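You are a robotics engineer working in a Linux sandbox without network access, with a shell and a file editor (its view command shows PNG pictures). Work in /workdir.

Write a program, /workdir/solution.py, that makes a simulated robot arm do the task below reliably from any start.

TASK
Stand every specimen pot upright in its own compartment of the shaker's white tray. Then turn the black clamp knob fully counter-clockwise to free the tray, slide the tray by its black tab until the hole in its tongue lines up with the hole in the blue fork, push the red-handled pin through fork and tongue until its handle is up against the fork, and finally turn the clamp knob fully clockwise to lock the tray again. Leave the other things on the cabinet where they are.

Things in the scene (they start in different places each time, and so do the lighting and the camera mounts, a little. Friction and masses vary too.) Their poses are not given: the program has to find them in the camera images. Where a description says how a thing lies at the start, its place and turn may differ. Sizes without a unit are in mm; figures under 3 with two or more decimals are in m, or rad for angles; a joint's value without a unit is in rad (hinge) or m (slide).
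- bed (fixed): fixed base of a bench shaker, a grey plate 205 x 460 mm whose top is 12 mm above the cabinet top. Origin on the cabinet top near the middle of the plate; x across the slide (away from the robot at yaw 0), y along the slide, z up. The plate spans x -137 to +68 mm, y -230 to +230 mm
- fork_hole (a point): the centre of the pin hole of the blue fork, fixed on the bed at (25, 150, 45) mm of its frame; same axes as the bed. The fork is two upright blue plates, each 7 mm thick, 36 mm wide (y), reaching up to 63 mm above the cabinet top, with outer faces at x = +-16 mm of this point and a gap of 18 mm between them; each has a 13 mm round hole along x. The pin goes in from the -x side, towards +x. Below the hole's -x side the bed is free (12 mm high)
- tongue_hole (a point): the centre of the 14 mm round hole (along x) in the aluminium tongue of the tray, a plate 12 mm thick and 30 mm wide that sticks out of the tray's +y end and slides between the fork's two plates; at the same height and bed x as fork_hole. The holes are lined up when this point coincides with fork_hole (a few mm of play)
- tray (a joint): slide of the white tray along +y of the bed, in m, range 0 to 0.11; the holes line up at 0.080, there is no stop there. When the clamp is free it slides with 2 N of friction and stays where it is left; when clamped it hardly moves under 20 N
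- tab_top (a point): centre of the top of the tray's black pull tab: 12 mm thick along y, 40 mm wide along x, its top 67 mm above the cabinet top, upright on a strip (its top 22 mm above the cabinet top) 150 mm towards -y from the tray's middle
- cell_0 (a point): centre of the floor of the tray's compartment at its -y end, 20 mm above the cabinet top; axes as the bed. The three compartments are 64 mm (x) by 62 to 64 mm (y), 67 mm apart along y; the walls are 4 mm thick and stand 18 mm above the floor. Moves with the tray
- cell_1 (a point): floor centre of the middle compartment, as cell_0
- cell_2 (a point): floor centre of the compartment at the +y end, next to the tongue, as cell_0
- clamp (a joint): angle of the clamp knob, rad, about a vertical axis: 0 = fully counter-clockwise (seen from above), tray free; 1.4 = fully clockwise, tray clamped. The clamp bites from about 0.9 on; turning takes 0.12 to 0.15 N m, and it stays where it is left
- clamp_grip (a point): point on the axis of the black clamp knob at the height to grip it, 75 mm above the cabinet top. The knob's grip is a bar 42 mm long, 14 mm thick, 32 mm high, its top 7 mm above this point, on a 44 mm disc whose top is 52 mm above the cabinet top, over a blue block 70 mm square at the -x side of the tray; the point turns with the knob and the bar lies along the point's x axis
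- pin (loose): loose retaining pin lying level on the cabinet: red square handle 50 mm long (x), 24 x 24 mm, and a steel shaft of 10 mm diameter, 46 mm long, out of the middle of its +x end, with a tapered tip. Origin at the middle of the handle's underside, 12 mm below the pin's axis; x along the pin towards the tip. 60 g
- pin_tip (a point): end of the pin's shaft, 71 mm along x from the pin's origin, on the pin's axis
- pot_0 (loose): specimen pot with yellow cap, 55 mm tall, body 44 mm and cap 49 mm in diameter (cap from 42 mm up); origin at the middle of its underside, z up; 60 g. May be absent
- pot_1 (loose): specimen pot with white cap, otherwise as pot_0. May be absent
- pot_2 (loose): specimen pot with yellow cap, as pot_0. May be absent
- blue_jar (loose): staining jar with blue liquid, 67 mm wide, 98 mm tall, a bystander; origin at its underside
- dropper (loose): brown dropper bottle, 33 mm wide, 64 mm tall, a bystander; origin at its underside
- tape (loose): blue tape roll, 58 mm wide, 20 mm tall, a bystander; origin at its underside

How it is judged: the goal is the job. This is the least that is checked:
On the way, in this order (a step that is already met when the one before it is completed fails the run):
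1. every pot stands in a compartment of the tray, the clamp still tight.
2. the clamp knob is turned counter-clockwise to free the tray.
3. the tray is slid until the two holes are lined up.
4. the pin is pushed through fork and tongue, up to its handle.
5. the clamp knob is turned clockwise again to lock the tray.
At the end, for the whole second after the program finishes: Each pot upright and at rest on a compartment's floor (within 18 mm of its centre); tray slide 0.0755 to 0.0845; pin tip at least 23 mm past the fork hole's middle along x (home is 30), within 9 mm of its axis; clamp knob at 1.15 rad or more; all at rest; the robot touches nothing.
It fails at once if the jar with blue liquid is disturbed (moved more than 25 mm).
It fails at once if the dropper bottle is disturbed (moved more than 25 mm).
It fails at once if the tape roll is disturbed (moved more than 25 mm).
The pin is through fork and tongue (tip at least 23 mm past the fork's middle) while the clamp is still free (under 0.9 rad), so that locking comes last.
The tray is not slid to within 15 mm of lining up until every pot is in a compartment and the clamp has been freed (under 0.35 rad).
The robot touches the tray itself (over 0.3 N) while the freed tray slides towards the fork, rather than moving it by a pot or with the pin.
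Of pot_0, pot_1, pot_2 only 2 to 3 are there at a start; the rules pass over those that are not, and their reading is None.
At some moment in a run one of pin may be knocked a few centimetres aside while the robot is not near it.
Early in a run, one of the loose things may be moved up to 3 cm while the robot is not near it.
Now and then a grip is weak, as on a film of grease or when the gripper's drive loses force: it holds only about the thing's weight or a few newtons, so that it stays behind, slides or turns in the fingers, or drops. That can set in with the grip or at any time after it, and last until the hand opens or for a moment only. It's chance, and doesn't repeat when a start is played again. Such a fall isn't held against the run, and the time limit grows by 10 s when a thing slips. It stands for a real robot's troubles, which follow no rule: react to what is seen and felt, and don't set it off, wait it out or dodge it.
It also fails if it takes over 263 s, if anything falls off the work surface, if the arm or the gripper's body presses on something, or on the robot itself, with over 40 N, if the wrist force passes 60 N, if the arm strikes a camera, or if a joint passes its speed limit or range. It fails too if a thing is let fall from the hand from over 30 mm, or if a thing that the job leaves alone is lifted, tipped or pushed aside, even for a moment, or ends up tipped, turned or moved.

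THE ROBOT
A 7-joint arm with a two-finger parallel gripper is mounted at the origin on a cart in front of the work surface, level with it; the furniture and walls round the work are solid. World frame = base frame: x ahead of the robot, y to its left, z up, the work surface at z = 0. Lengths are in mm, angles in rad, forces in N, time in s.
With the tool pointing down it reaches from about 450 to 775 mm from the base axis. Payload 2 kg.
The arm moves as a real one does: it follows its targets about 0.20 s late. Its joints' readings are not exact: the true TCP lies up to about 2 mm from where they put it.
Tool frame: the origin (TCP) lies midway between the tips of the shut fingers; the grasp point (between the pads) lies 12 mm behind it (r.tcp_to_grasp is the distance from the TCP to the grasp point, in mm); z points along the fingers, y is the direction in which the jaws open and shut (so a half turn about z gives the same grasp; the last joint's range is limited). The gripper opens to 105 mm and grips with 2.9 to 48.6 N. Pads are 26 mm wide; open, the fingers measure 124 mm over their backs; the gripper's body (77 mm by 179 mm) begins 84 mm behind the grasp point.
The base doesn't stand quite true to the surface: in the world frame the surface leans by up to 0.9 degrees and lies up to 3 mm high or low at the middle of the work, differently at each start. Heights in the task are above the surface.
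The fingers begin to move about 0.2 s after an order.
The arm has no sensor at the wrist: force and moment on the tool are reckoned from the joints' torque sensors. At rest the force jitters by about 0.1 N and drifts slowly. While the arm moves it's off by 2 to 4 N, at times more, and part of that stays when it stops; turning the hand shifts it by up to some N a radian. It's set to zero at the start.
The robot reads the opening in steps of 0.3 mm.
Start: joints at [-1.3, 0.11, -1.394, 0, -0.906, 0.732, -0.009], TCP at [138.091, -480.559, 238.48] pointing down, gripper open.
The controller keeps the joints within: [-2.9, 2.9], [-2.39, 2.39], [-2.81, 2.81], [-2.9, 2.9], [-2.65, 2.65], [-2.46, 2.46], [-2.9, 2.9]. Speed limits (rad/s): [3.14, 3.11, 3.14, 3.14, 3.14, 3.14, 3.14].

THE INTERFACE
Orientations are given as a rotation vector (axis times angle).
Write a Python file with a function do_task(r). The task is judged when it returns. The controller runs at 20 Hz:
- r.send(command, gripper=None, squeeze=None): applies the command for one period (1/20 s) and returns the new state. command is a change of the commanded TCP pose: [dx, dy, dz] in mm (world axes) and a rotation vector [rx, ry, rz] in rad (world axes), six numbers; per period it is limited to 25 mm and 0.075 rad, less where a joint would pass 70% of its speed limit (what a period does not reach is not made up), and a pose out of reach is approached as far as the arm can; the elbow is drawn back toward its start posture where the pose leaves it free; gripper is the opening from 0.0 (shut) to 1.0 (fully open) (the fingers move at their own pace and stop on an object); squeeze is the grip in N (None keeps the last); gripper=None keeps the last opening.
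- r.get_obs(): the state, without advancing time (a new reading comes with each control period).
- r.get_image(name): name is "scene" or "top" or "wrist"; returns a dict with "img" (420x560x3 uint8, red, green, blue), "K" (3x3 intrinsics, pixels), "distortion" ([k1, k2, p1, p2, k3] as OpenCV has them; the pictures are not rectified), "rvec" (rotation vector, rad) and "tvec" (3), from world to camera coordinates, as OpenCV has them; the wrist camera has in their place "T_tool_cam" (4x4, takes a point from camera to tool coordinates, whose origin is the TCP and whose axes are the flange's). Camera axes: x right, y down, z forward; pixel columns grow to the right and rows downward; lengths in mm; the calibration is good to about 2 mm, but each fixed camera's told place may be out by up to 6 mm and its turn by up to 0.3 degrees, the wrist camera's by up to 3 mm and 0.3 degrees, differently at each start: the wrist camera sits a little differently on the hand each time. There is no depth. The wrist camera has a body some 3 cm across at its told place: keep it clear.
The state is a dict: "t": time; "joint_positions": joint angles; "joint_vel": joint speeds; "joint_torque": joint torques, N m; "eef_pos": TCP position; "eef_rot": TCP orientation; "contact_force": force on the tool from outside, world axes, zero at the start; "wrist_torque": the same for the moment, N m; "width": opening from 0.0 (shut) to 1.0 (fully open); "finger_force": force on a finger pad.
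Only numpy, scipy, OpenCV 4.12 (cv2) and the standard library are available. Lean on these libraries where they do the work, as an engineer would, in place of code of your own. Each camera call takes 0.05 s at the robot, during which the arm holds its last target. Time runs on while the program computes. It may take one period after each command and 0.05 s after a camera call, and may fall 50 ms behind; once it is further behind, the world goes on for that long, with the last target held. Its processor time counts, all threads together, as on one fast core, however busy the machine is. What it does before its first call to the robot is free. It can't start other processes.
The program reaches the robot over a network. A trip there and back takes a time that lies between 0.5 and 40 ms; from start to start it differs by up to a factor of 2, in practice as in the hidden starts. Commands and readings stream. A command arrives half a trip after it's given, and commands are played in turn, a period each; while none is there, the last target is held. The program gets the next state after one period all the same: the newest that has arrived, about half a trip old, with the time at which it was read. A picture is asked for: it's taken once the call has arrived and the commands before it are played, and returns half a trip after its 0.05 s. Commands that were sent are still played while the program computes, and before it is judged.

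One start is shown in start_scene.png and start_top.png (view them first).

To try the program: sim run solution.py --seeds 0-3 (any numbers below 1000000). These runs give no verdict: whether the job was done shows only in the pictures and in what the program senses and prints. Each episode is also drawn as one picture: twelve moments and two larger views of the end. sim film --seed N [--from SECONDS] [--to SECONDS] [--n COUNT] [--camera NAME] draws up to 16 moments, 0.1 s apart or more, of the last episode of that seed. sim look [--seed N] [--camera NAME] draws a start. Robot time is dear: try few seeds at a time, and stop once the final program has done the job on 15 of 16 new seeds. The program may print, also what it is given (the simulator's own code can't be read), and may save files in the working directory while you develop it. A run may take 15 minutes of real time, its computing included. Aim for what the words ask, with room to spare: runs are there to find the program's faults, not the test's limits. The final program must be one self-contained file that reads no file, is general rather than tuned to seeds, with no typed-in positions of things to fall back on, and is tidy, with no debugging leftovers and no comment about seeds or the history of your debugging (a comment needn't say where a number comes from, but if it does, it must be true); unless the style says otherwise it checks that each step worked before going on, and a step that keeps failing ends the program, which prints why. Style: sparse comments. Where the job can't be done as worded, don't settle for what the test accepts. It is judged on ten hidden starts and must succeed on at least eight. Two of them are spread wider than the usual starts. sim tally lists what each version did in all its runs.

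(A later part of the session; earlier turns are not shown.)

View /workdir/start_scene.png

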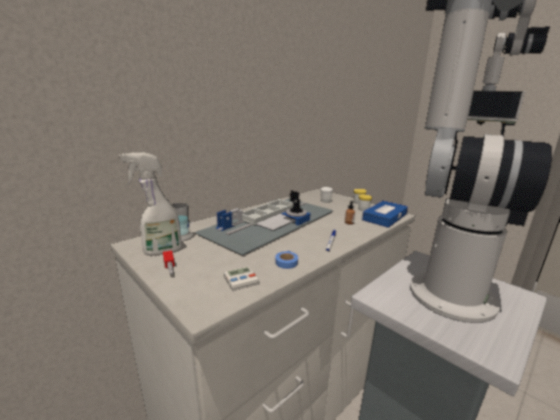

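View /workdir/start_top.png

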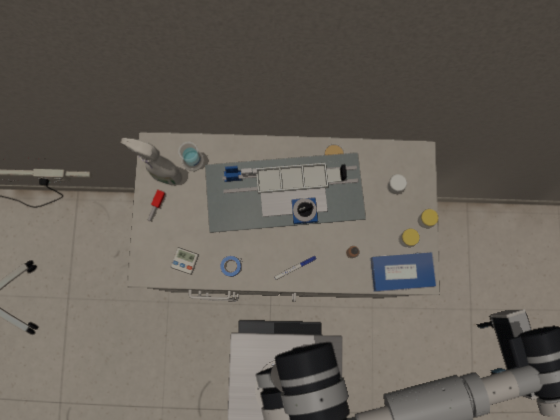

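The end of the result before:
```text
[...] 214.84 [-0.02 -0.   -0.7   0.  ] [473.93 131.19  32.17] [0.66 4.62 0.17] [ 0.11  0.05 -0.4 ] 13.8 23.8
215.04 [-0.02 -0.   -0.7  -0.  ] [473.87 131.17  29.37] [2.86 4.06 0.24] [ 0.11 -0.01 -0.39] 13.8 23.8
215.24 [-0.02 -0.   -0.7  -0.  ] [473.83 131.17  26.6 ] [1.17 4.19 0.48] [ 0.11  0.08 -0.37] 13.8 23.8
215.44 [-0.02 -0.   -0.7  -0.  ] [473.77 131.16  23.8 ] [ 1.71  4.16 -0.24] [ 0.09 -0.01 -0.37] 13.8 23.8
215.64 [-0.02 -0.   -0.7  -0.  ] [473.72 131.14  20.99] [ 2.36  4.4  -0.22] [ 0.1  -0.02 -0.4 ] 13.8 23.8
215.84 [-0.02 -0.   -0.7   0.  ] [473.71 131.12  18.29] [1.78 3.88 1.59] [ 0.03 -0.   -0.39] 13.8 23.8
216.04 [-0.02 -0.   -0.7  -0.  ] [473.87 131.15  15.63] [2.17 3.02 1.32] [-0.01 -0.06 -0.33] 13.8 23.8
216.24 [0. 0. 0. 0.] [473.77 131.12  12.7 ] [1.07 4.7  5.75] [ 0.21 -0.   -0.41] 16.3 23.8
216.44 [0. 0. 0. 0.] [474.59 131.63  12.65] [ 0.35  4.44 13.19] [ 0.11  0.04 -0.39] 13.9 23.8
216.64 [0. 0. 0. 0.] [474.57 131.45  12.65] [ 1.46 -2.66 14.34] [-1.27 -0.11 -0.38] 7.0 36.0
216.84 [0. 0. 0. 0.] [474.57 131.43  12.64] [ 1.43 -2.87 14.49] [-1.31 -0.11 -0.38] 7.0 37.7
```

```bash
cd /workdir; cat > dev/t5.py <<'E'
import sys; sys.path.insert(0,'dev')
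from full import *
import pickle
rec,log=pickle.load(open('dev/p2_s0.pk','rb')); w=[View(d,pose(d['o']['eef_pos'],d['o']['eef_rot'])) for d in rec if d['name']=='wrist']
top=View(rec[0])
def col(v,u,r0,r1):
    g=v.img[r0:r1,u-3:u+4].mean((1,2)); print(np.round(g)); return r0+np.argmax(np.diff(g))+.5
rays=[]
for v,u,r0,r1 in ((top,500,175,215),(w[1],500,80,110)):
    r=col(v,u,r0,r1); d=v.ray((u,r)); rays.append((v.cam[:3,3],d)); print(r)
(a,d),(b,e)=rays
t=np.linalg.solve(np.c_[d[[0,2]],-e[[0,2]]],(b-a)[[0,2]]); print(a+t[0]*d,b+t[1]*e)
for s in (0,1,5,9):
    v=View(pickle.load(open(f'dev/st/{s}.pk','rb'))['top']); p=Plan(v,np.eye(4),0,(740,0),(40,300),2); print(700+2*np.argmin(np.diff(np.median(p.log.mean(2),1)))+1)
E
python3 dev/t5.py
```

View /workdir/pics/film_54_0.png

```text
[ 75.  75.  75.  75.  75.  75.  75.  74.  74.  74.  74.  74.  74.  74.
  74.  74.  74.  76.  88.  91.  77.  71.  76. 101. 114. 115. 115. 116.
 118. 119. 118. 117. 119. 122. 123. 124. 125. 126. 127. 128.]
197.5
[ 74.  73.  74.  73.  73.  73.  73.  73.  72.  73.  77. 103. 102.  69.
  66.  83. 109. 119. 123. 127. 130. 134. 137. 139. 142. 147. 146. 142.
 142. 147.]
95.5
[ 726.66867965 -977.71877749 -823.94797963] [  726.66867965 -1051.77226472  -823.94797963]
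743
733
737
747
```

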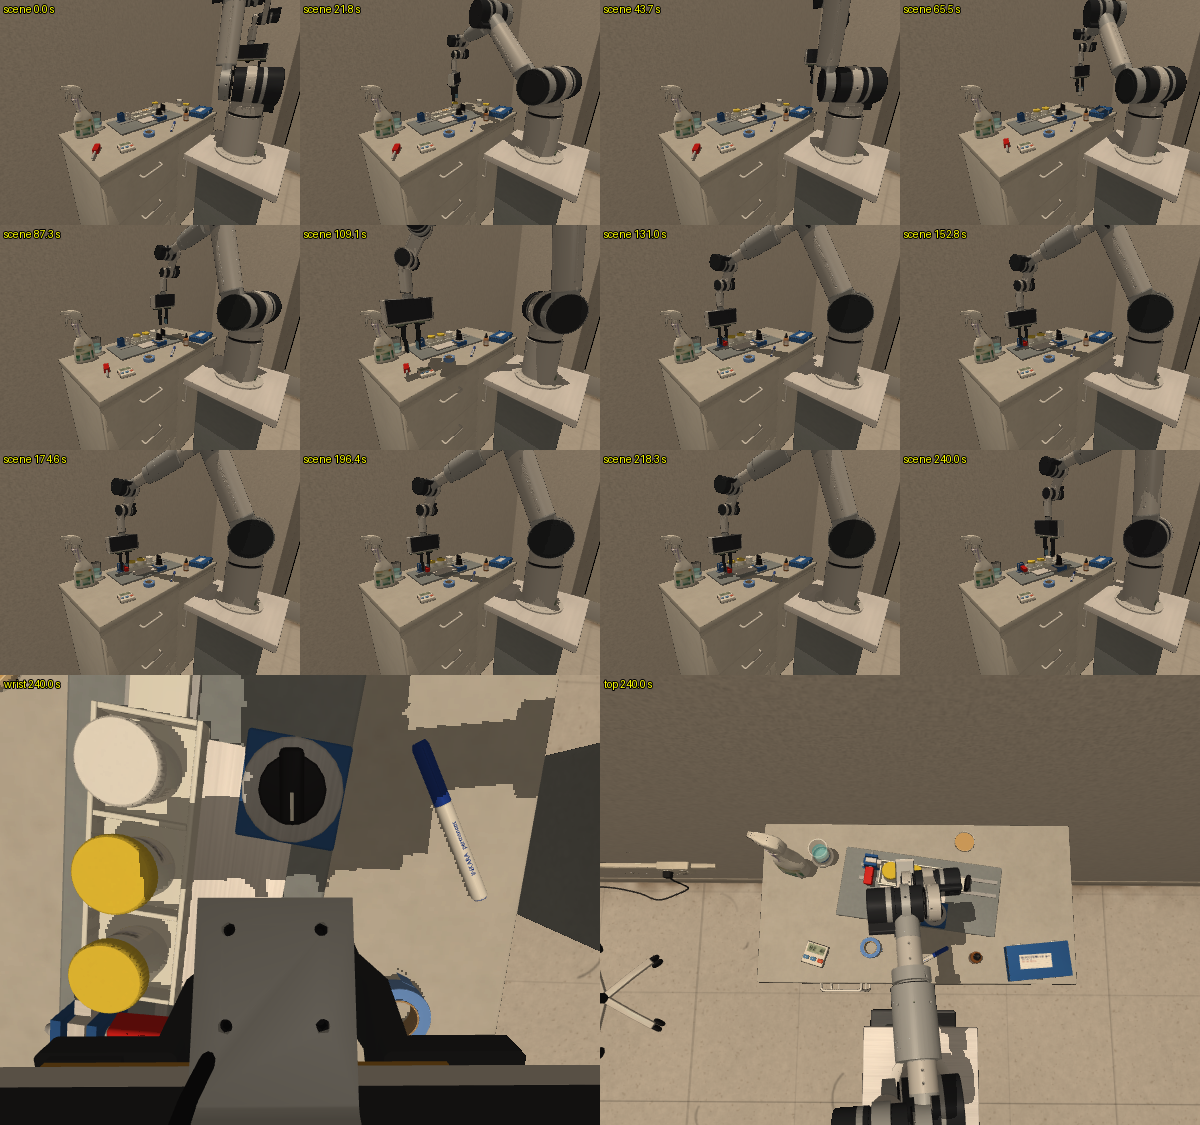

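```bash
cd /workdir; cat > dev/t5.py <<'E'
import sys; sys.path.insert(0,'dev')
from full import *
import pickle
rec,log=pickle.load(open('dev/p2_s0.pk','rb')); w=[View(d,pose(d['o']['eef_pos'],d['o']['eef_rot'])) for d in rec if d['name']=='wrist']
for v in w: v.calibrate(np.r_[-1.7,-1,1,np.radians([-.03,.18,-.03,-.07,-.02])])
w0=View(pickle.load(open('dev/wrist0.pk','rb')),pose([138.047,-480.293,237.89],[-1.889,-2.509,-0.001]));w0.calibrate(np.r_[-1.7,-1,1,np.radians([-.03,.18,-.03,-.07,-.02])])
ims=[]
for v,y in ((View(rec[0]),-950),(w[1],-1000),(w0,-560),(w[10],1000)):
    p=Plan(v,np.eye(4),-800,(750,y),(100,100),.5); im=(np.exp(p.log)[::-1,::-1,::-1]*1.4).clip(0,255).astype(np.uint8).copy()
    for x in range(660,850,20): im[(850-x)*2,::5]=(0,255,0); cv2.putText(im,str(x),(0,(850-x)*2),0,.4,(0,0,255))
    print(v.cam[:3,3]); ims.append(im)
cv2.imwrite('dev/m.png',np.hstack(ims))
E
python3 dev/t5.py
```

View /workdir/dev/m.png

```text
[ 255.6496831    49.9729762  1476.94613947]
[ 629.22525678 -334.42154701  358.16522435]
[ 153.54535848 -548.44236165  415.05656938]
[539.2793073  325.45131765 377.9502121 ]
```

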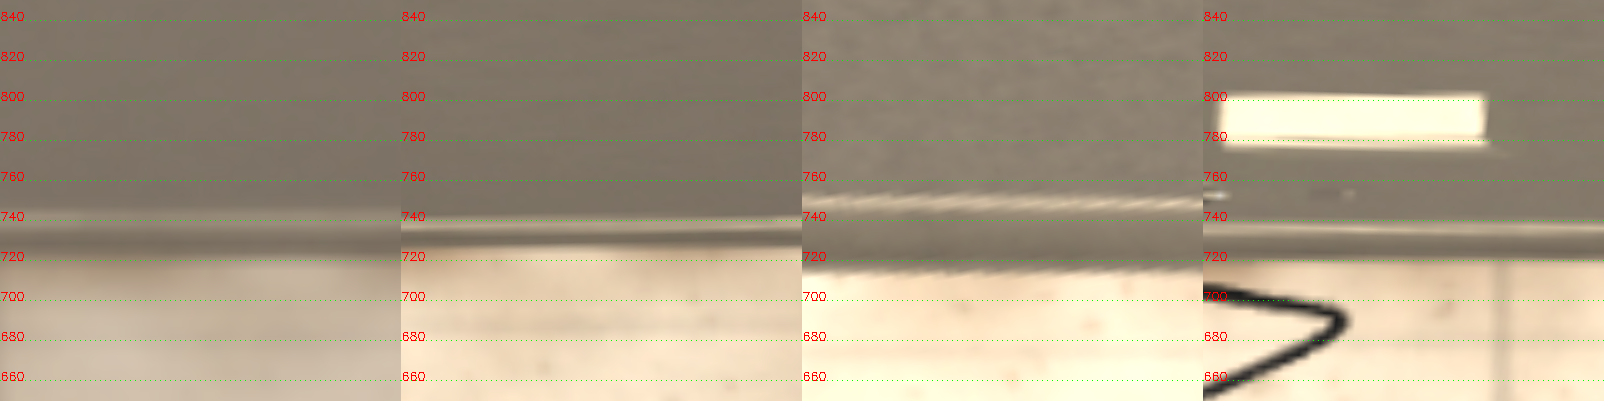

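```bash
cd /workdir; cat > dev/t6.py <<'E'
import sys; sys.path.insert(0,'dev')
from full import *
import pickle
rec,log=pickle.load(open('dev/logs/51336.pk','rb'))
B=hand_boxes(68); C=np.array([list(itertools.product(*zip(*b))) for b in B])
best=sorted(((apply(pose(o['eef_pos'],o['eef_rot']),C)[...,0].max(1).round(0).tolist(),round(o['t'],1),o['eef_pos'].round(0),hand_coords(pose(o['eef_pos'],o['eef_rot']))[3].round(2),o['contact_force'].round(1)) for o in log),key=lambda x:-max(x[0]))
for b in best[:40:8]: print(b)
E
python3 dev/t6.py; cat dev/part2.py
```

```text
([700.0, 743.0, 760.0, 729.0], 21.1, array([ 667., -218.,  100.]), np.float64(0.46), array([-6.8, -4.9,  0.6]))
([701.0, 744.0, 760.0, 730.0], 24.3, array([ 667., -215.,  110.]), np.float64(0.47), array([-6.5, -5.1, -1.5]))
([700.0, 743.0, 760.0, 729.0], 24.7, array([ 667., -214.,  126.]), np.float64(0.46), array([-7.4, -4.5, -1. ]))
([700.0, 743.0, 759.0, 729.0], 21.7, array([ 666., -215.,   78.]), np.float64(0.47), array([-6.1, -3.8, -1.2]))
([700.0, 743.0, 759.0, 729.0], 22.1, array([ 666., -214.,   69.]), np.float64(0.47), array([-6.3, -4.7,  0.6]))


# Motion

def hand_boxes(opening, with_pin=False):
    """Lower and upper corners, in the tool frame, of the fingers, body, camera and flange."""
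    back = opening / 2 + 10
    boxes = [((-15, -back, -96), (15, back, 0)), ((-39, -90, -200), (39, 90, -95)),
             ((-90, -25, -200), (-38, 20, -105)), ((-45, -45, -340), (45, 45, -200))]
    if with_pin:
        boxes.append(((-75, -12, -22), (75, 12, 8)))
    return np.array(boxes, float)


def clearance(T, boxes, points):
    local = ((points - T[:3, 3]) @ T[:3, :3])[:, None]
    gaps = np.maximum(np.maximum(boxes[:, 0] - local, local - boxes[:, 1]), 0)
    return np.sqrt((gaps ** 2).sum(2).min(initial=1e6))


class PinGrasp:
    """Tool poses in the pin's frame: on approach, and once the jaws have squared the handle."""

    def __init__(self, flip, skew, pitch, roll):
        def tool(yaw, roll):
            T = hand((3, 0, 5 + 12 * abs(np.sin(pitch)) + 19 * abs(np.sin(roll))), yaw, pitch, roll)
            return pose((*(8 * T[:2, 2]), 0)) @ T

        self.approach, self.held = tool(flip + skew, roll), tool(flip, 0)
        self.skew = skew
        self.dev = (flip, skew, pitch, roll)  # DEV
        self.opening = 38 + 30 * abs(skew)
        self.suits_fork = not (flip or skew or pitch or roll)
        self.detour = 4 * (not self.suits_fork) + flip / 6 + 5 * abs(skew) + 5 * abs(pitch) + 14 * abs(roll)


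PIN_GRASPS = sorted((PinGrasp(flip, skew, pitch, roll)
                     for flip in (0, np.pi) for pitch in (0, -0.25, 0.25, -0.5, 0.5, -0.75, 0.75)
                     for skew, roll in ((0, 0), (-0.35, 0), (0.35, 0), (-0.7, 0), (0.7, 0),
                                        (0, -0.18), (0, 0.18), (0, -0.35), (0, 0.35))), key=lambda g: g.detour)
PIN_BOX = np.array([((-25, -12, 0), (PIN_TIP, 12, 24))])


class Arm:
    """Moves the tool; poses are given in self.frame."""

    def __init__(self, robot):
        self.robot = robot
        self.obs = robot.get_obs()
        self.frame = np.eye(4)
        self.commanded = self.measured()
        self.camera_error = np.zeros(8)

    def measured(self):
        return pose(self.obs["eef_pos"], self.obs["eef_rot"])

    @property
    def tool(self):
        return np.linalg.solve(self.frame, self.measured())

    @property
    def target(self):
        return np.linalg.solve(self.frame, self.commanded)

    @property
    def opening(self):
        return self.obs["width"] * JAW_SPAN

    def step(self, T=None, **jaws):
        T = self.commanded if T is None else T
        turn = Rotation.from_matrix(T[:3, :3] @ self.commanded[:3, :3].T).as_rotvec()
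        self.obs = self.robot.send(np.r_[T[:3, 3] - self.commanded[:3, 3], turn], **jaws)
        self.commanded = T

    def load(self):
        """Force and moment on the tool, along the axes of the frame."""
        return np.array([self.obs["contact_force"], self.obs["wrist_torque"]]) @ self.frame[:3, :3]

    def rest_load(self):
        loads = []
        for _ in range(3):
            self.step()
            loads.append(self.load())
        return np.mean(loads, axis=0)

    def move(self, T, speed=320.0, turn_rate=1.35):
        goal = self.frame @ T
        change = hand_coords(goal) - hand_coords(self.commanded)
        distance, angle = np.linalg.norm(change[:3]), np.abs(change[3:]).sum()
        duration = max(1.5 * distance / speed, 1.5 * angle / turn_rate, np.sqrt(6 * distance / 1100))
        s = np.linspace(0, 1, int(duration / DT) + 3)[1:]
        before = self.load()[0]
        for waypoint in between(self.commanded, goal, s * s * (3 - 2 * s)):
            self.step(waypoint)
            if np.linalg.norm(self.load()[0] - before) > 35:
                self.commanded = waypoint
                self.step(self.measured())
                raise Failure("the hand ran into something")

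    def settle(self, tolerance=1.0):
        for _ in range(30):
            last = self.obs["eef_pos"]
            self.step()
            error = np.linalg.norm(self.obs["eef_pos"] - self.commanded[:3, 3])
            if error < tolerance and np.linalg.norm(self.obs["eef_pos"] - last) < 0.12 * tolerance:
                return
        if error > 4:
            goal, self.commanded = self.target, self.measured()
            self.move(goal)
            self.wait(0.6)

    def wait(self, seconds):
        for _ in range(round(seconds / DT)):
            self.step()

    def feel(self, T, speed, limit, give=0.0):
        """Move straight towards T; stop and return the TCP's place if a force over the limit is met.

        With give (mm per N and period), the hand yields to sideways forces on the way.
        """
        way = T[:3, 3] - self.target[:3, 3]
        distance = np.linalg.norm(way)
        way /= distance
        rest, aside = self.rest_load()[0], np.zeros(3)
        fractions = np.minimum(np.arange(1, distance / speed / DT + 7) * speed * DT / distance, 1)
        for waypoint in between(self.commanded, self.frame @ T, fractions):
            self.step(pose(self.frame[:3, :3] @ aside) @ waypoint)
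            force = self.load()[0] - rest
            if -force @ way > limit or np.linalg.norm(force) > 28:
                place = self.tool[:3, 3]
                self.step(self.frame @ pose(way * (way @ (place - self.target[:3, 3]))) @ self.target)
                return place
            sideways = force - way * (way @ force)
            aside = np.clip(aside + give * (sideways - np.clip(sideways, -2.5, 2.5)), -4, 4)
        return None

    def twist(self, angle, rate, limit):
        """Turn about the vertical through the TCP until the angle is covered or the moment resists."""
        start = self.target
        rest = self.rest_load()[1, 2]
        for turned in np.minimum(np.arange(1, abs(angle) / rate / DT + 6) * rate * DT, abs(angle)):
            self.step(self.frame @ start @ flat(0, 0, -np.sign(angle) * turned))
            if -np.sign(angle) * (self.load()[1, 2] - rest) > limit:
                stopped = self.commanded.copy()
                stopped[:3, :3] = self.measured()[:3, :3]
                self.step(stopped)
                return True
        return False

    def jaws(self, opening, squeeze=None, wait=True):
        self.step(gripper=opening / JAW_SPAN, squeeze=squeeze)
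        if wait:
            self.wait(0.3)
            for _ in range(30):
                last = self.opening
                self.wait(0.1)
                if abs(self.opening - last) < 0.4:
                    break

    def holds(self, width):
        return abs(self.opening - width) < 3

    def picture(self):
        self.settle()
        shot = self.robot.get_image("wrist")
        self.obs = self.robot.get_obs()
        view = View(shot, self.measured())
        view.calibrate(self.camera_error)
        return view


# The job

class Job:
    def __init__(self, robot):
        self.robot = robot
        self.arm = Arm(robot)
        self.home = self.arm.measured()
        top = self.fixed_view("top")
        self.top_frame, self.slide = find_shaker(top)
        self.arm.frame = self.top_frame
        self.jar = find_jar(top, self.top_frame)
        self.bottle = find_spray_bottle(top, self.fixed_view("scene"), self.top_frame)
        self.pots = self.loose_pots(top)
        self.pot_count = len(self.pots)
        self.clamp = None

    @property
    def bed(self):
        return self.arm.frame

    def fixed_view(self, name):
        return View(self.robot.get_image(name))

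    def cell(self, index):
        return apply(tray_frame(self.slide), (0, (index - 1) * CELL_PITCH, 0))[:2]

    def run(self):
        self.survey()
        self.load_pots()
        self.turn_clamp(CLAMP_FREE)
        self.line_up_tray()
        self.fit_pin()
        self.turn_clamp(CLAMP_LOCKED)

    def obstacles(self):
        return np.vstack([self.bottle, self.jar])

    def room(self, T, boxes):
        """Clearance of the hand at T and on the way straight up from there."""
        points = self.obstacles()
        return min(clearance(raised(T, h), boxes, points) for h in range(0, 280, 40))

    def travel(self, T, height=110.0, with_pin=False):
        """Go up, across and down to T, crossing as low as the tall things allow."""
        arm, points = self.arm, self.obstacles()
        start, boxes = arm.target, hand_boxes(JAW_SPAN if not with_pin else 24, with_pin)
        for level in (height, 135, 300):
            a, b = (raised(P, max(level - P[2, 3], 0)) for P in (start, T))
            gaps = [clearance(np.linalg.solve(self.bed, P), boxes, points)
                    for P in between(self.bed @ a, self.bed @ b, np.linspace(0, 1, 20))]
            if min(gaps) >= min(25, gaps[0] - 1, gaps[-1] - 1) and min(gaps) > 0:
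                break
        for waypoint in (a, b, T):
            if not np.allclose(waypoint, arm.target, atol=1e-3):
                arm.move(waypoint)

    def look(self, xy, height, yaw=0.0):
        """Wrist picture from straight above xy, with the hand's yaw as near to the given one as is safe."""
        options = [(hand((*(xy - VIEW_AHEAD * unit(yaw + d)), height), yaw + d), d) for d in np.arange(-3, 3.1, 0.25)]
        options = [(T, d) for T, d in options if reachable(self.bed @ T)]
        if not options:
            raise Failure(f"the place {np.round(xy)} of the bed's frame is out of reach")
        boxes = hand_boxes(JAW_SPAN)
        self.travel(max(options, key=lambda o: min(self.room(o[0], boxes), 30) - 2 * abs(o[1]))[0])
        return self.arm.picture()

    def clear_view(self):
        """Top picture with the arm back where it started."""
        self.travel(np.linalg.solve(self.bed, self.home))
        self.arm.settle(3)
        return self.fixed_view("top")

    def survey(self):
        """Find the bed's pose and the wrist camera's errors from views at three yaws and a touch."""
        arm = self.arm
        views = [self.look((-30, -110), 150, -1.5)]
        guess = self.bed
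        edges = shaker_edges(self.slide)
        shift = max(itertools.product(range(-16, 17, 2), repeat=2),
                    key=lambda d: views[0].contrast(placed(guess @ flat(*d), edges[::2])))
        shift = fit(views, lambda p: placed(guess @ flat(*p[:3]), shaker_edges(p[3])),
                    (*shift, 0, self.slide), (3, 3, 0.02, 3), (5, 3, 2))
        arm.frame = guess = guess @ flat(*shift[:3])
        views += [self.look((-10, 100), 130, -1.5), self.look((-10, 110), 110, 0)]

        arm.jaws(0, 10, wait=False)
        self.travel(hand((-70, 175, BED_TOP + 14), 0))
        arm.settle(2)
        touch = arm.feel(hand((-70, 175, BED_TOP - 12), 0), 10, 4)
        if touch is None:
            raise Failure("the fingers did not meet the shaker's bed")
        touch = apply(guess, touch)
        arm.move(hand((-70, 175, 115), 0))
        arm.jaws(75, wait=False)
        views += [self.look((-10, 125), 130, 1.5), self.look((-60, -50), 120, 1.5)]

        def bed_at(p):
            return guess @ pose(p[:3], p[3:6])

        def outline(p):
            for view in views:
                view.calibrate(p[7:])
            return placed(bed_at(p), shaker_edges(p[6]))

        def touch_error(p):
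            return [(apply(np.linalg.inv(bed_at(p)), touch)[2] - BED_TOP + 0.2) / 0.05]

        start = np.r_[np.zeros(6), shift[3], np.zeros(8)]
        spread = (4, 4, 4, 0.008, 0.008, 0.02, 3, 1.5, 1.5, 1.5, 0.002, 0.002, 0.002, 0.001, 0.001)
        p = fit(views, outline, start, spread, (7, 5, 3, 2, 1.5), touch_error)
        edges = outline(p)
        share = [view.support(edges) for view in views]
        print("survey", p[:3], np.degrees(p[3:6]), p[6], p[7:10], np.degrees(p[10:]), np.round(share, 2))  # DEV
        if min(share) < 0.4:
            raise Failure("the wrist pictures of the shaker do not agree")
        arm.frame, self.slide, arm.camera_error = bed_at(p), p[6], p[7:]

    # Pots

    def loose_pots(self, top):
        tray = tray_frame(self.slide)[:2, 3]
        pots = find_pots(top, self.top_frame, *WORK_AREA)
        return [(colour, xy) for colour, xy in pots if (np.abs(xy - tray + (0, 25)) > (40, 130)).any()]

    def filled_cells(self):
        view = self.look(self.cell(1), 170)
        filled = []
        for index in range(3):
            spots = self.cell(index) + np.array(list(itertools.product(range(-10, 11, 2), repeat=2)))
            xy = max(spots, key=lambda xy: view.contrast(placed(self.bed, circle(xy, CELL_FLOOR + 53.5, CAP_RADIUS))))
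            xy, radius, share = fit_cap(view, self.bed, xy, CELL_FLOOR + POT_HEIGHT)
            print("cell", index, xy - self.cell(index), round(radius, 1), round(share, 2))  # DEV
            if share > 0.6 and abs(radius - CAP_RADIUS) < 2 and np.abs(xy - self.cell(index)).max() < 12:
                filled.append(index)
        return filled

    def load_pots(self):
        filled = []
        for _ in range(4):
            for colour, xy in sorted(self.pots, key=lambda pot: -pot[1][1]):
                free = [index for index in (2, 1, 0) if index not in filled]
                if not free:
                    break
                if not (self.pick_pot(colour, xy) and self.place_pot(free[0])):
                    break
                filled.append(free[0])
            filled = self.filled_cells()
            if len(filled) >= max(self.pot_count, 2):
                return
            self.pots = self.loose_pots(self.clear_view())
        raise Failure(f"only {len(filled)} of {self.pot_count} pots stand in the tray")

    def pick_pot(self, colour, xy):
        arm = self.arm
        arm.jaws(68, wait=False)
        floor = self.floor_at(xy)
        view = self.look(xy, 125)
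        near = [p for c, p in find_pots(view, self.bed, xy, 75, floor) if c == colour]
        self.pots = [pot for pot in self.pots if pot[1] is not xy]
        if not near:
            return False
        seen = min(near, key=lambda p: np.linalg.norm(p - xy))
        print("pot", colour, xy, seen - xy, round(arm.obs["t"], 1))  # DEV
        others = [p for p in near if p is not seen] + [p for _, p in self.pots]
        shaker = apply(tray_frame(self.slide), TRAY_EDGES[:, :3])
        points = np.vstack([find_clutter(view, self.bed, seen), shaker, column(KNOB, 45, 50)]
                           + [column(p, CAP_RADIUS, POT_HEIGHT) for p in others])
        points = points[np.linalg.norm(points[:, :2] - seen, axis=1) > CAP_RADIUS]
        fingers = np.array([((-13, y, -96), (13, y + 10, 0)) for y in (-44, 34)], float)
        grasps = [(hand((*seen, floor + 32), yaw), yaw) for yaw in np.arange(-1.6, 1.61, 0.1)]
        grasp = max((g for g in grasps if reachable(self.bed @ g[0])),
                    key=lambda g: min(clearance(g[0], fingers, points), 15) - 3 * abs(g[1]))[0]
        self.travel(raised(grasp, 45))
        arm.settle(2)
        if arm.feel(grasp, 50, 7) is not None:
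            return False
        arm.jaws(0, 20)
        print("  grip", round(arm.opening, 1), round(arm.obs["finger_force"], 1))  # DEV
        if arm.holds(POT_GRIP):
            arm.move(raised(grasp, 125 - grasp[2, 3]), 200)
            arm.wait(0.15)
        if not arm.holds(POT_GRIP):
            print("the pot slipped")
            arm.jaws(68)
            return False
        return True

    def place_pot(self, index):
        arm = self.arm
        seat = hand((*self.cell(index), CELL_FLOOR + 32), 0)
        arm.move(raised(seat, 125 - seat[2, 3]), 250)
        touch = None
        if arm.holds(POT_GRIP):
            arm.move(raised(seat, 28))
            arm.settle(2)
            touch = arm.feel(raised(seat, 6), 35, 6)
            if touch is None:
                touch = arm.feel(raised(seat, -6), 12, 4)
        placed_well = touch is not None and arm.holds(POT_GRIP)
        print("  place", touch if touch is None else touch - seat[:3, 3], round(arm.opening, 1), round(arm.obs["finger_force"], 1))  # DEV
        arm.jaws(68)
        return placed_well

    @staticmethod
    def floor_at(xy):
        return BED_TOP if -137 < xy[0] < 68 and abs(xy[1]) < 230 else 0.0

    # Clamp and tray

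    def read_clamp(self, yaw):
        angle = find_clamp_angle(self.look(KNOB, 115, yaw), self.bed)
        print("clamp", round(angle, 3), round(self.arm.obs["t"], 1))  # DEV
        return angle

    def turn_clamp(self, goal):
        arm = self.arm
        arm.jaws(40, wait=False)
        sense = 1 if goal == CLAMP_FREE else -1
        angle = self.read_clamp(goal - CLAMP_LOCKED)
        for _ in range(4):
            grasp = hand((*KNOB, 62), -angle)
            self.travel(raised(grasp, 32))
            arm.settle(1.5)
            if arm.feel(grasp, 40, 7) is None:
                arm.jaws(0, 20)
                print("  grip", round(arm.opening, 1), round(arm.obs["finger_force"], 1))  # DEV
                sweep = abs(goal - angle) - 0.1
                if sweep <= 0 or not arm.twist(sense * sweep, 0.6, 0.8):
                    a = arm.twist(sense * 0.25, 0.15, 0.45)
                    print("  stop", a, hand_coords(arm.tool), round(arm.opening, 1))  # DEV
                arm.jaws(40)
            angle = self.read_clamp(-goal)
            if sense * (angle - goal) < 0.08:
                return
        raise Failure(f"the clamp knob stays at {angle:.2f} rad")

    def read_slide(self):
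        view = self.look((10, 120), 110)
        edges = np.vstack([TRAY_EDGES] + 3 * [TONGUE_EDGES])
        slide = max(np.arange(0, 111, 1.0), key=lambda s: view.contrast(placed(self.bed @ tray_frame(s), edges)))

        def outline(p):
            return placed(self.bed @ flat(*p[:2]), np.vstack([FORK_EDGES, placed(tray_frame(p[2]), edges)]))

        p = fit([view], outline, (0, 0, slide), (1, 1, 2), (2, 1.5))
        print("slide", p, round(self.arm.obs["t"], 1))  # DEV
        return p[2]

    def line_up_tray(self):
        arm = self.arm
        aim = LINED_UP
        for _ in range(4):
            grasp = tray_frame(self.slide) @ hand((0, -150, 46), 0)
            self.travel(raised(grasp, 40))
            arm.settle(1.5)
            if arm.feel(grasp, 45, 7) is None:
                arm.jaws(0, 8)
                print("  grip", round(arm.opening, 1), round(arm.obs["finger_force"], 1))  # DEV
                arm.feel(tray_frame(aim) @ hand((0, -150, 46), 0), 25, 15, give=0.015)
                arm.settle(0.5)
                arm.jaws(40)
            self.slide = self.read_slide()
            if abs(self.slide - LINED_UP) < 1.0:
                return
            if abs(self.slide - LINED_UP) < 3.0:
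                aim += LINED_UP - self.slide
        raise Failure(f"the tray stays at {self.slide:.1f} mm")

    # Pin

    def locate_pin(self, xy):
        """Pose of the pin, looked for at xy if given and otherwise in the top picture."""
        for retreat in (False, True, True):
            if xy is None:
                top = self.clear_view() if retreat else self.fixed_view("top")
                handle = find_handle(top, self.top_frame, *WORK_AREA)
                self.jar = max(self.jar, find_jar(top, self.top_frame), key=len)
                xy = None if handle is None else handle[:2]
            for _ in range(3):
                if xy is None:
                    break
                floor = FORK_HOLE[2] - 12 if self.at_fork(xy) else self.floor_at(xy)
                pin = find_pin(self.look(xy, 120), self.bed, xy, floor)
                print("pin", xy, pin, floor, round(self.arm.obs["t"], 1))  # DEV
                if pin is not None and np.linalg.norm(pin[:2] - xy) < 12:
                    return np.r_[pin, floor]
                xy = None if pin is None else pin[:2]
            xy = None
        raise Failure("the pin cannot be found")

    @staticmethod
    def at_fork(xy):
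        return -52 < xy[0] < 0 and abs(xy[1] - FORK_HOLE[1]) < 8

    def choose_pin_grasp(self, pin):
        """The plainest grasp with room for the hand: reversed, skewed or leaning only if need be."""
        best, best_merit = None, -np.inf
        for grasp in PIN_GRASPS:
            if 20 - grasp.detour <= best_merit:
                break
            T = pin @ grasp.approach
            room = self.room(T, hand_boxes(grasp.opening)) if reachable(self.bed @ T) else 0
            if room > 0 and grasp.skew:
                room = min(room, clearance(T @ np.linalg.inv(grasp.held), PIN_BOX, self.obstacles()))
            if room > 0 and min(room, 20) - grasp.detour > best_merit:
                best, best_merit = grasp, min(room, 20) - grasp.detour
        if best is None:
            raise Failure("there is no room to pick up the pin")
        print("  pin grasp", best.dev, round(best_merit + best.detour, 1))  # DEV
        return best

    def pick_pin(self, grasp):
        arm = self.arm
        self.travel(raised(grasp, 35))
        arm.settle(1.5)
        touch = arm.feel(grasp, 35, 6)
        if touch is not None:
            arm.move(raised(arm.target, 1.5))
        arm.settle(1.0)
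        arm.jaws(0, 45)
        print("  grip", touch, round(arm.opening, 1), round(arm.obs["finger_force"], 1))  # DEV
        if arm.holds(24):
            arm.move(raised(grasp, 40), 150)
            arm.wait(0.15)
        return arm.holds(24)

    def lower_pin(self, T):
        """Carry the pin to above T and feel for the bed; return how far above T it was met."""
        arm = self.arm
        self.travel(raised(T, 20), 85, with_pin=True)
        arm.settle(2)
        touch = arm.feel(raised(T, -8), 14, 4) if arm.holds(24) else None
        print("  lower", touch if touch is None else touch - T[:3, 3], round(arm.opening, 1), round(arm.obs["finger_force"], 1))  # DEV
        return None if touch is None or not arm.holds(24) else touch[2] - T[2, 3]

    def set_pin_down(self, held):
        """Lay the pin on the free part of the bed, where it can be grasped squarely."""
        spots = flat(-80, 170, 0, BED_TOP), flat(-85, 200, -np.pi / 2, BED_TOP)
        spot = max((s for s in spots if reachable(self.bed @ s @ held)),
                   key=lambda s: min(self.room(s @ held, hand_boxes(38)), 30))
        self.lower_pin(spot @ held)
        return spot[:2, 3]

    def aim_pin(self, held):
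        """From one picture of shaft and fork: the tool's shift that lines them up, or None."""
        view = self.arm.picture()
        pin = self.arm.measured() @ np.linalg.inv(held)
        shaft = np.vstack([SHAFT_EDGES[SHAFT_EDGES[:, 0] > 40], TIP_EDGE])
        slip = fit([view], lambda p: placed(pin @ flat(*p), shaft), (0, 0, 0), (3, 1, 0.01), (6, 3, 2))
        fork = fit([view], lambda p: placed(self.bed @ flat(*p), FORK_EDGES), (0, 0), (1.5, 1.5), (3, 2))
        share = view.support(placed(pin @ flat(*slip), shaft), 1.5)
        tip = apply(np.linalg.solve(self.bed, pin) @ flat(*slip), (60, 0, 12))
        print("  aim", slip, fork, round(share, 2), tip)  # DEV
        if share < 0.5 or np.abs(slip[:2]).max() > 5:
            return None
        return np.array([fork[0] - slip[0], FORK_HOLE[1] + fork[1] - tip[1], 0])

    def insert_pin(self, held):
        """Push the held pin home; if it will not go, leave it on the bed. Return where it is."""
        arm = self.arm
        start_x, home_x = -70.0, FORK_FACE - 25
        rise = self.lower_pin(flat(start_x, FORK_HOLE[1], 0, BED_TOP) @ held)
        if rise is None or abs(rise) > 3:
            return np.array([start_x, FORK_HOLE[1]])
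        ready = flat(start_x, FORK_HOLE[1], 0, FORK_HOLE[2] - 12 + rise + 0.2) @ held
        arm.move(ready)
        shift = self.aim_pin(held)
        for dy, dz in ((0, 0), (0, 2), (0, -2), (2, 0), (-2, 0)):
            if shift is None or not arm.holds(24):
                break
            start = pose(shift + (0, dy, dz)) @ ready
            arm.move(start)
            arm.settle(0.6)
            touch = arm.feel(pose((home_x - start_x + 4, 0, 0)) @ start, 12, 12, give=0.015)
            short = None if touch is None else home_x - start_x - (touch[0] - start[0, 3])
            print("  push", short, round(arm.opening, 1), round(arm.obs["finger_force"], 1))  # DEV
            if short is not None and short < 3:
                return np.array([home_x, FORK_HOLE[1]])
            arm.move(start, 60)
            shift = None if short is None else self.aim_pin(held)
        arm.move(pose((-10, 0, 0)) @ ready)
        arm.feel(pose((-10, 0, -30)) @ ready, 14, 4)
        return np.array([start_x - 10, FORK_HOLE[1]])

    def nudge_pin(self, x):
        """Push a pin that hangs in the fork with the shut fingers."""
        arm = self.arm
        arm.jaws(0, 20, wait=False)
        behind = hand((x - 25 - 13 - 8, FORK_HOLE[1], 33), 0)
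        self.travel(behind)
        arm.settle()
        arm.feel(hand((FORK_FACE - 50 - 13 + 4, FORK_HOLE[1], 33), 0), 12, 12)
        arm.move(pose((-8, 0, 0)) @ arm.target)
        arm.move(raised(arm.target, 60))

    def fit_pin(self):
        arm = self.arm
        expected = None
        for _ in range(7):
            arm.jaws(38, wait=False)
            x, y, heading, floor = self.locate_pin(expected)
            expected = np.array([x, y])
            if floor > BED_TOP:
                if x > FORK_FACE - 25 - 2.5:
                    return
                self.nudge_pin(x)
                continue
            pin = flat(x, y, heading, floor)
            grasp = self.choose_pin_grasp(pin)
            arm.jaws(grasp.opening, wait=False)
            if self.pick_pin(pin @ grasp.approach):
                expected = self.insert_pin(grasp.held) if grasp.suits_fork else self.set_pin_down(grasp.held)
            arm.jaws(38)
        raise Failure("the pin could not be pushed home")


def do_task(r):
    try:
        Job(r).run()
    except Failure as failure:
        print(f"Stopped: {failure}.")
    else:
        print("Done: pots loaded, tray pinned and clamp locked.")
```

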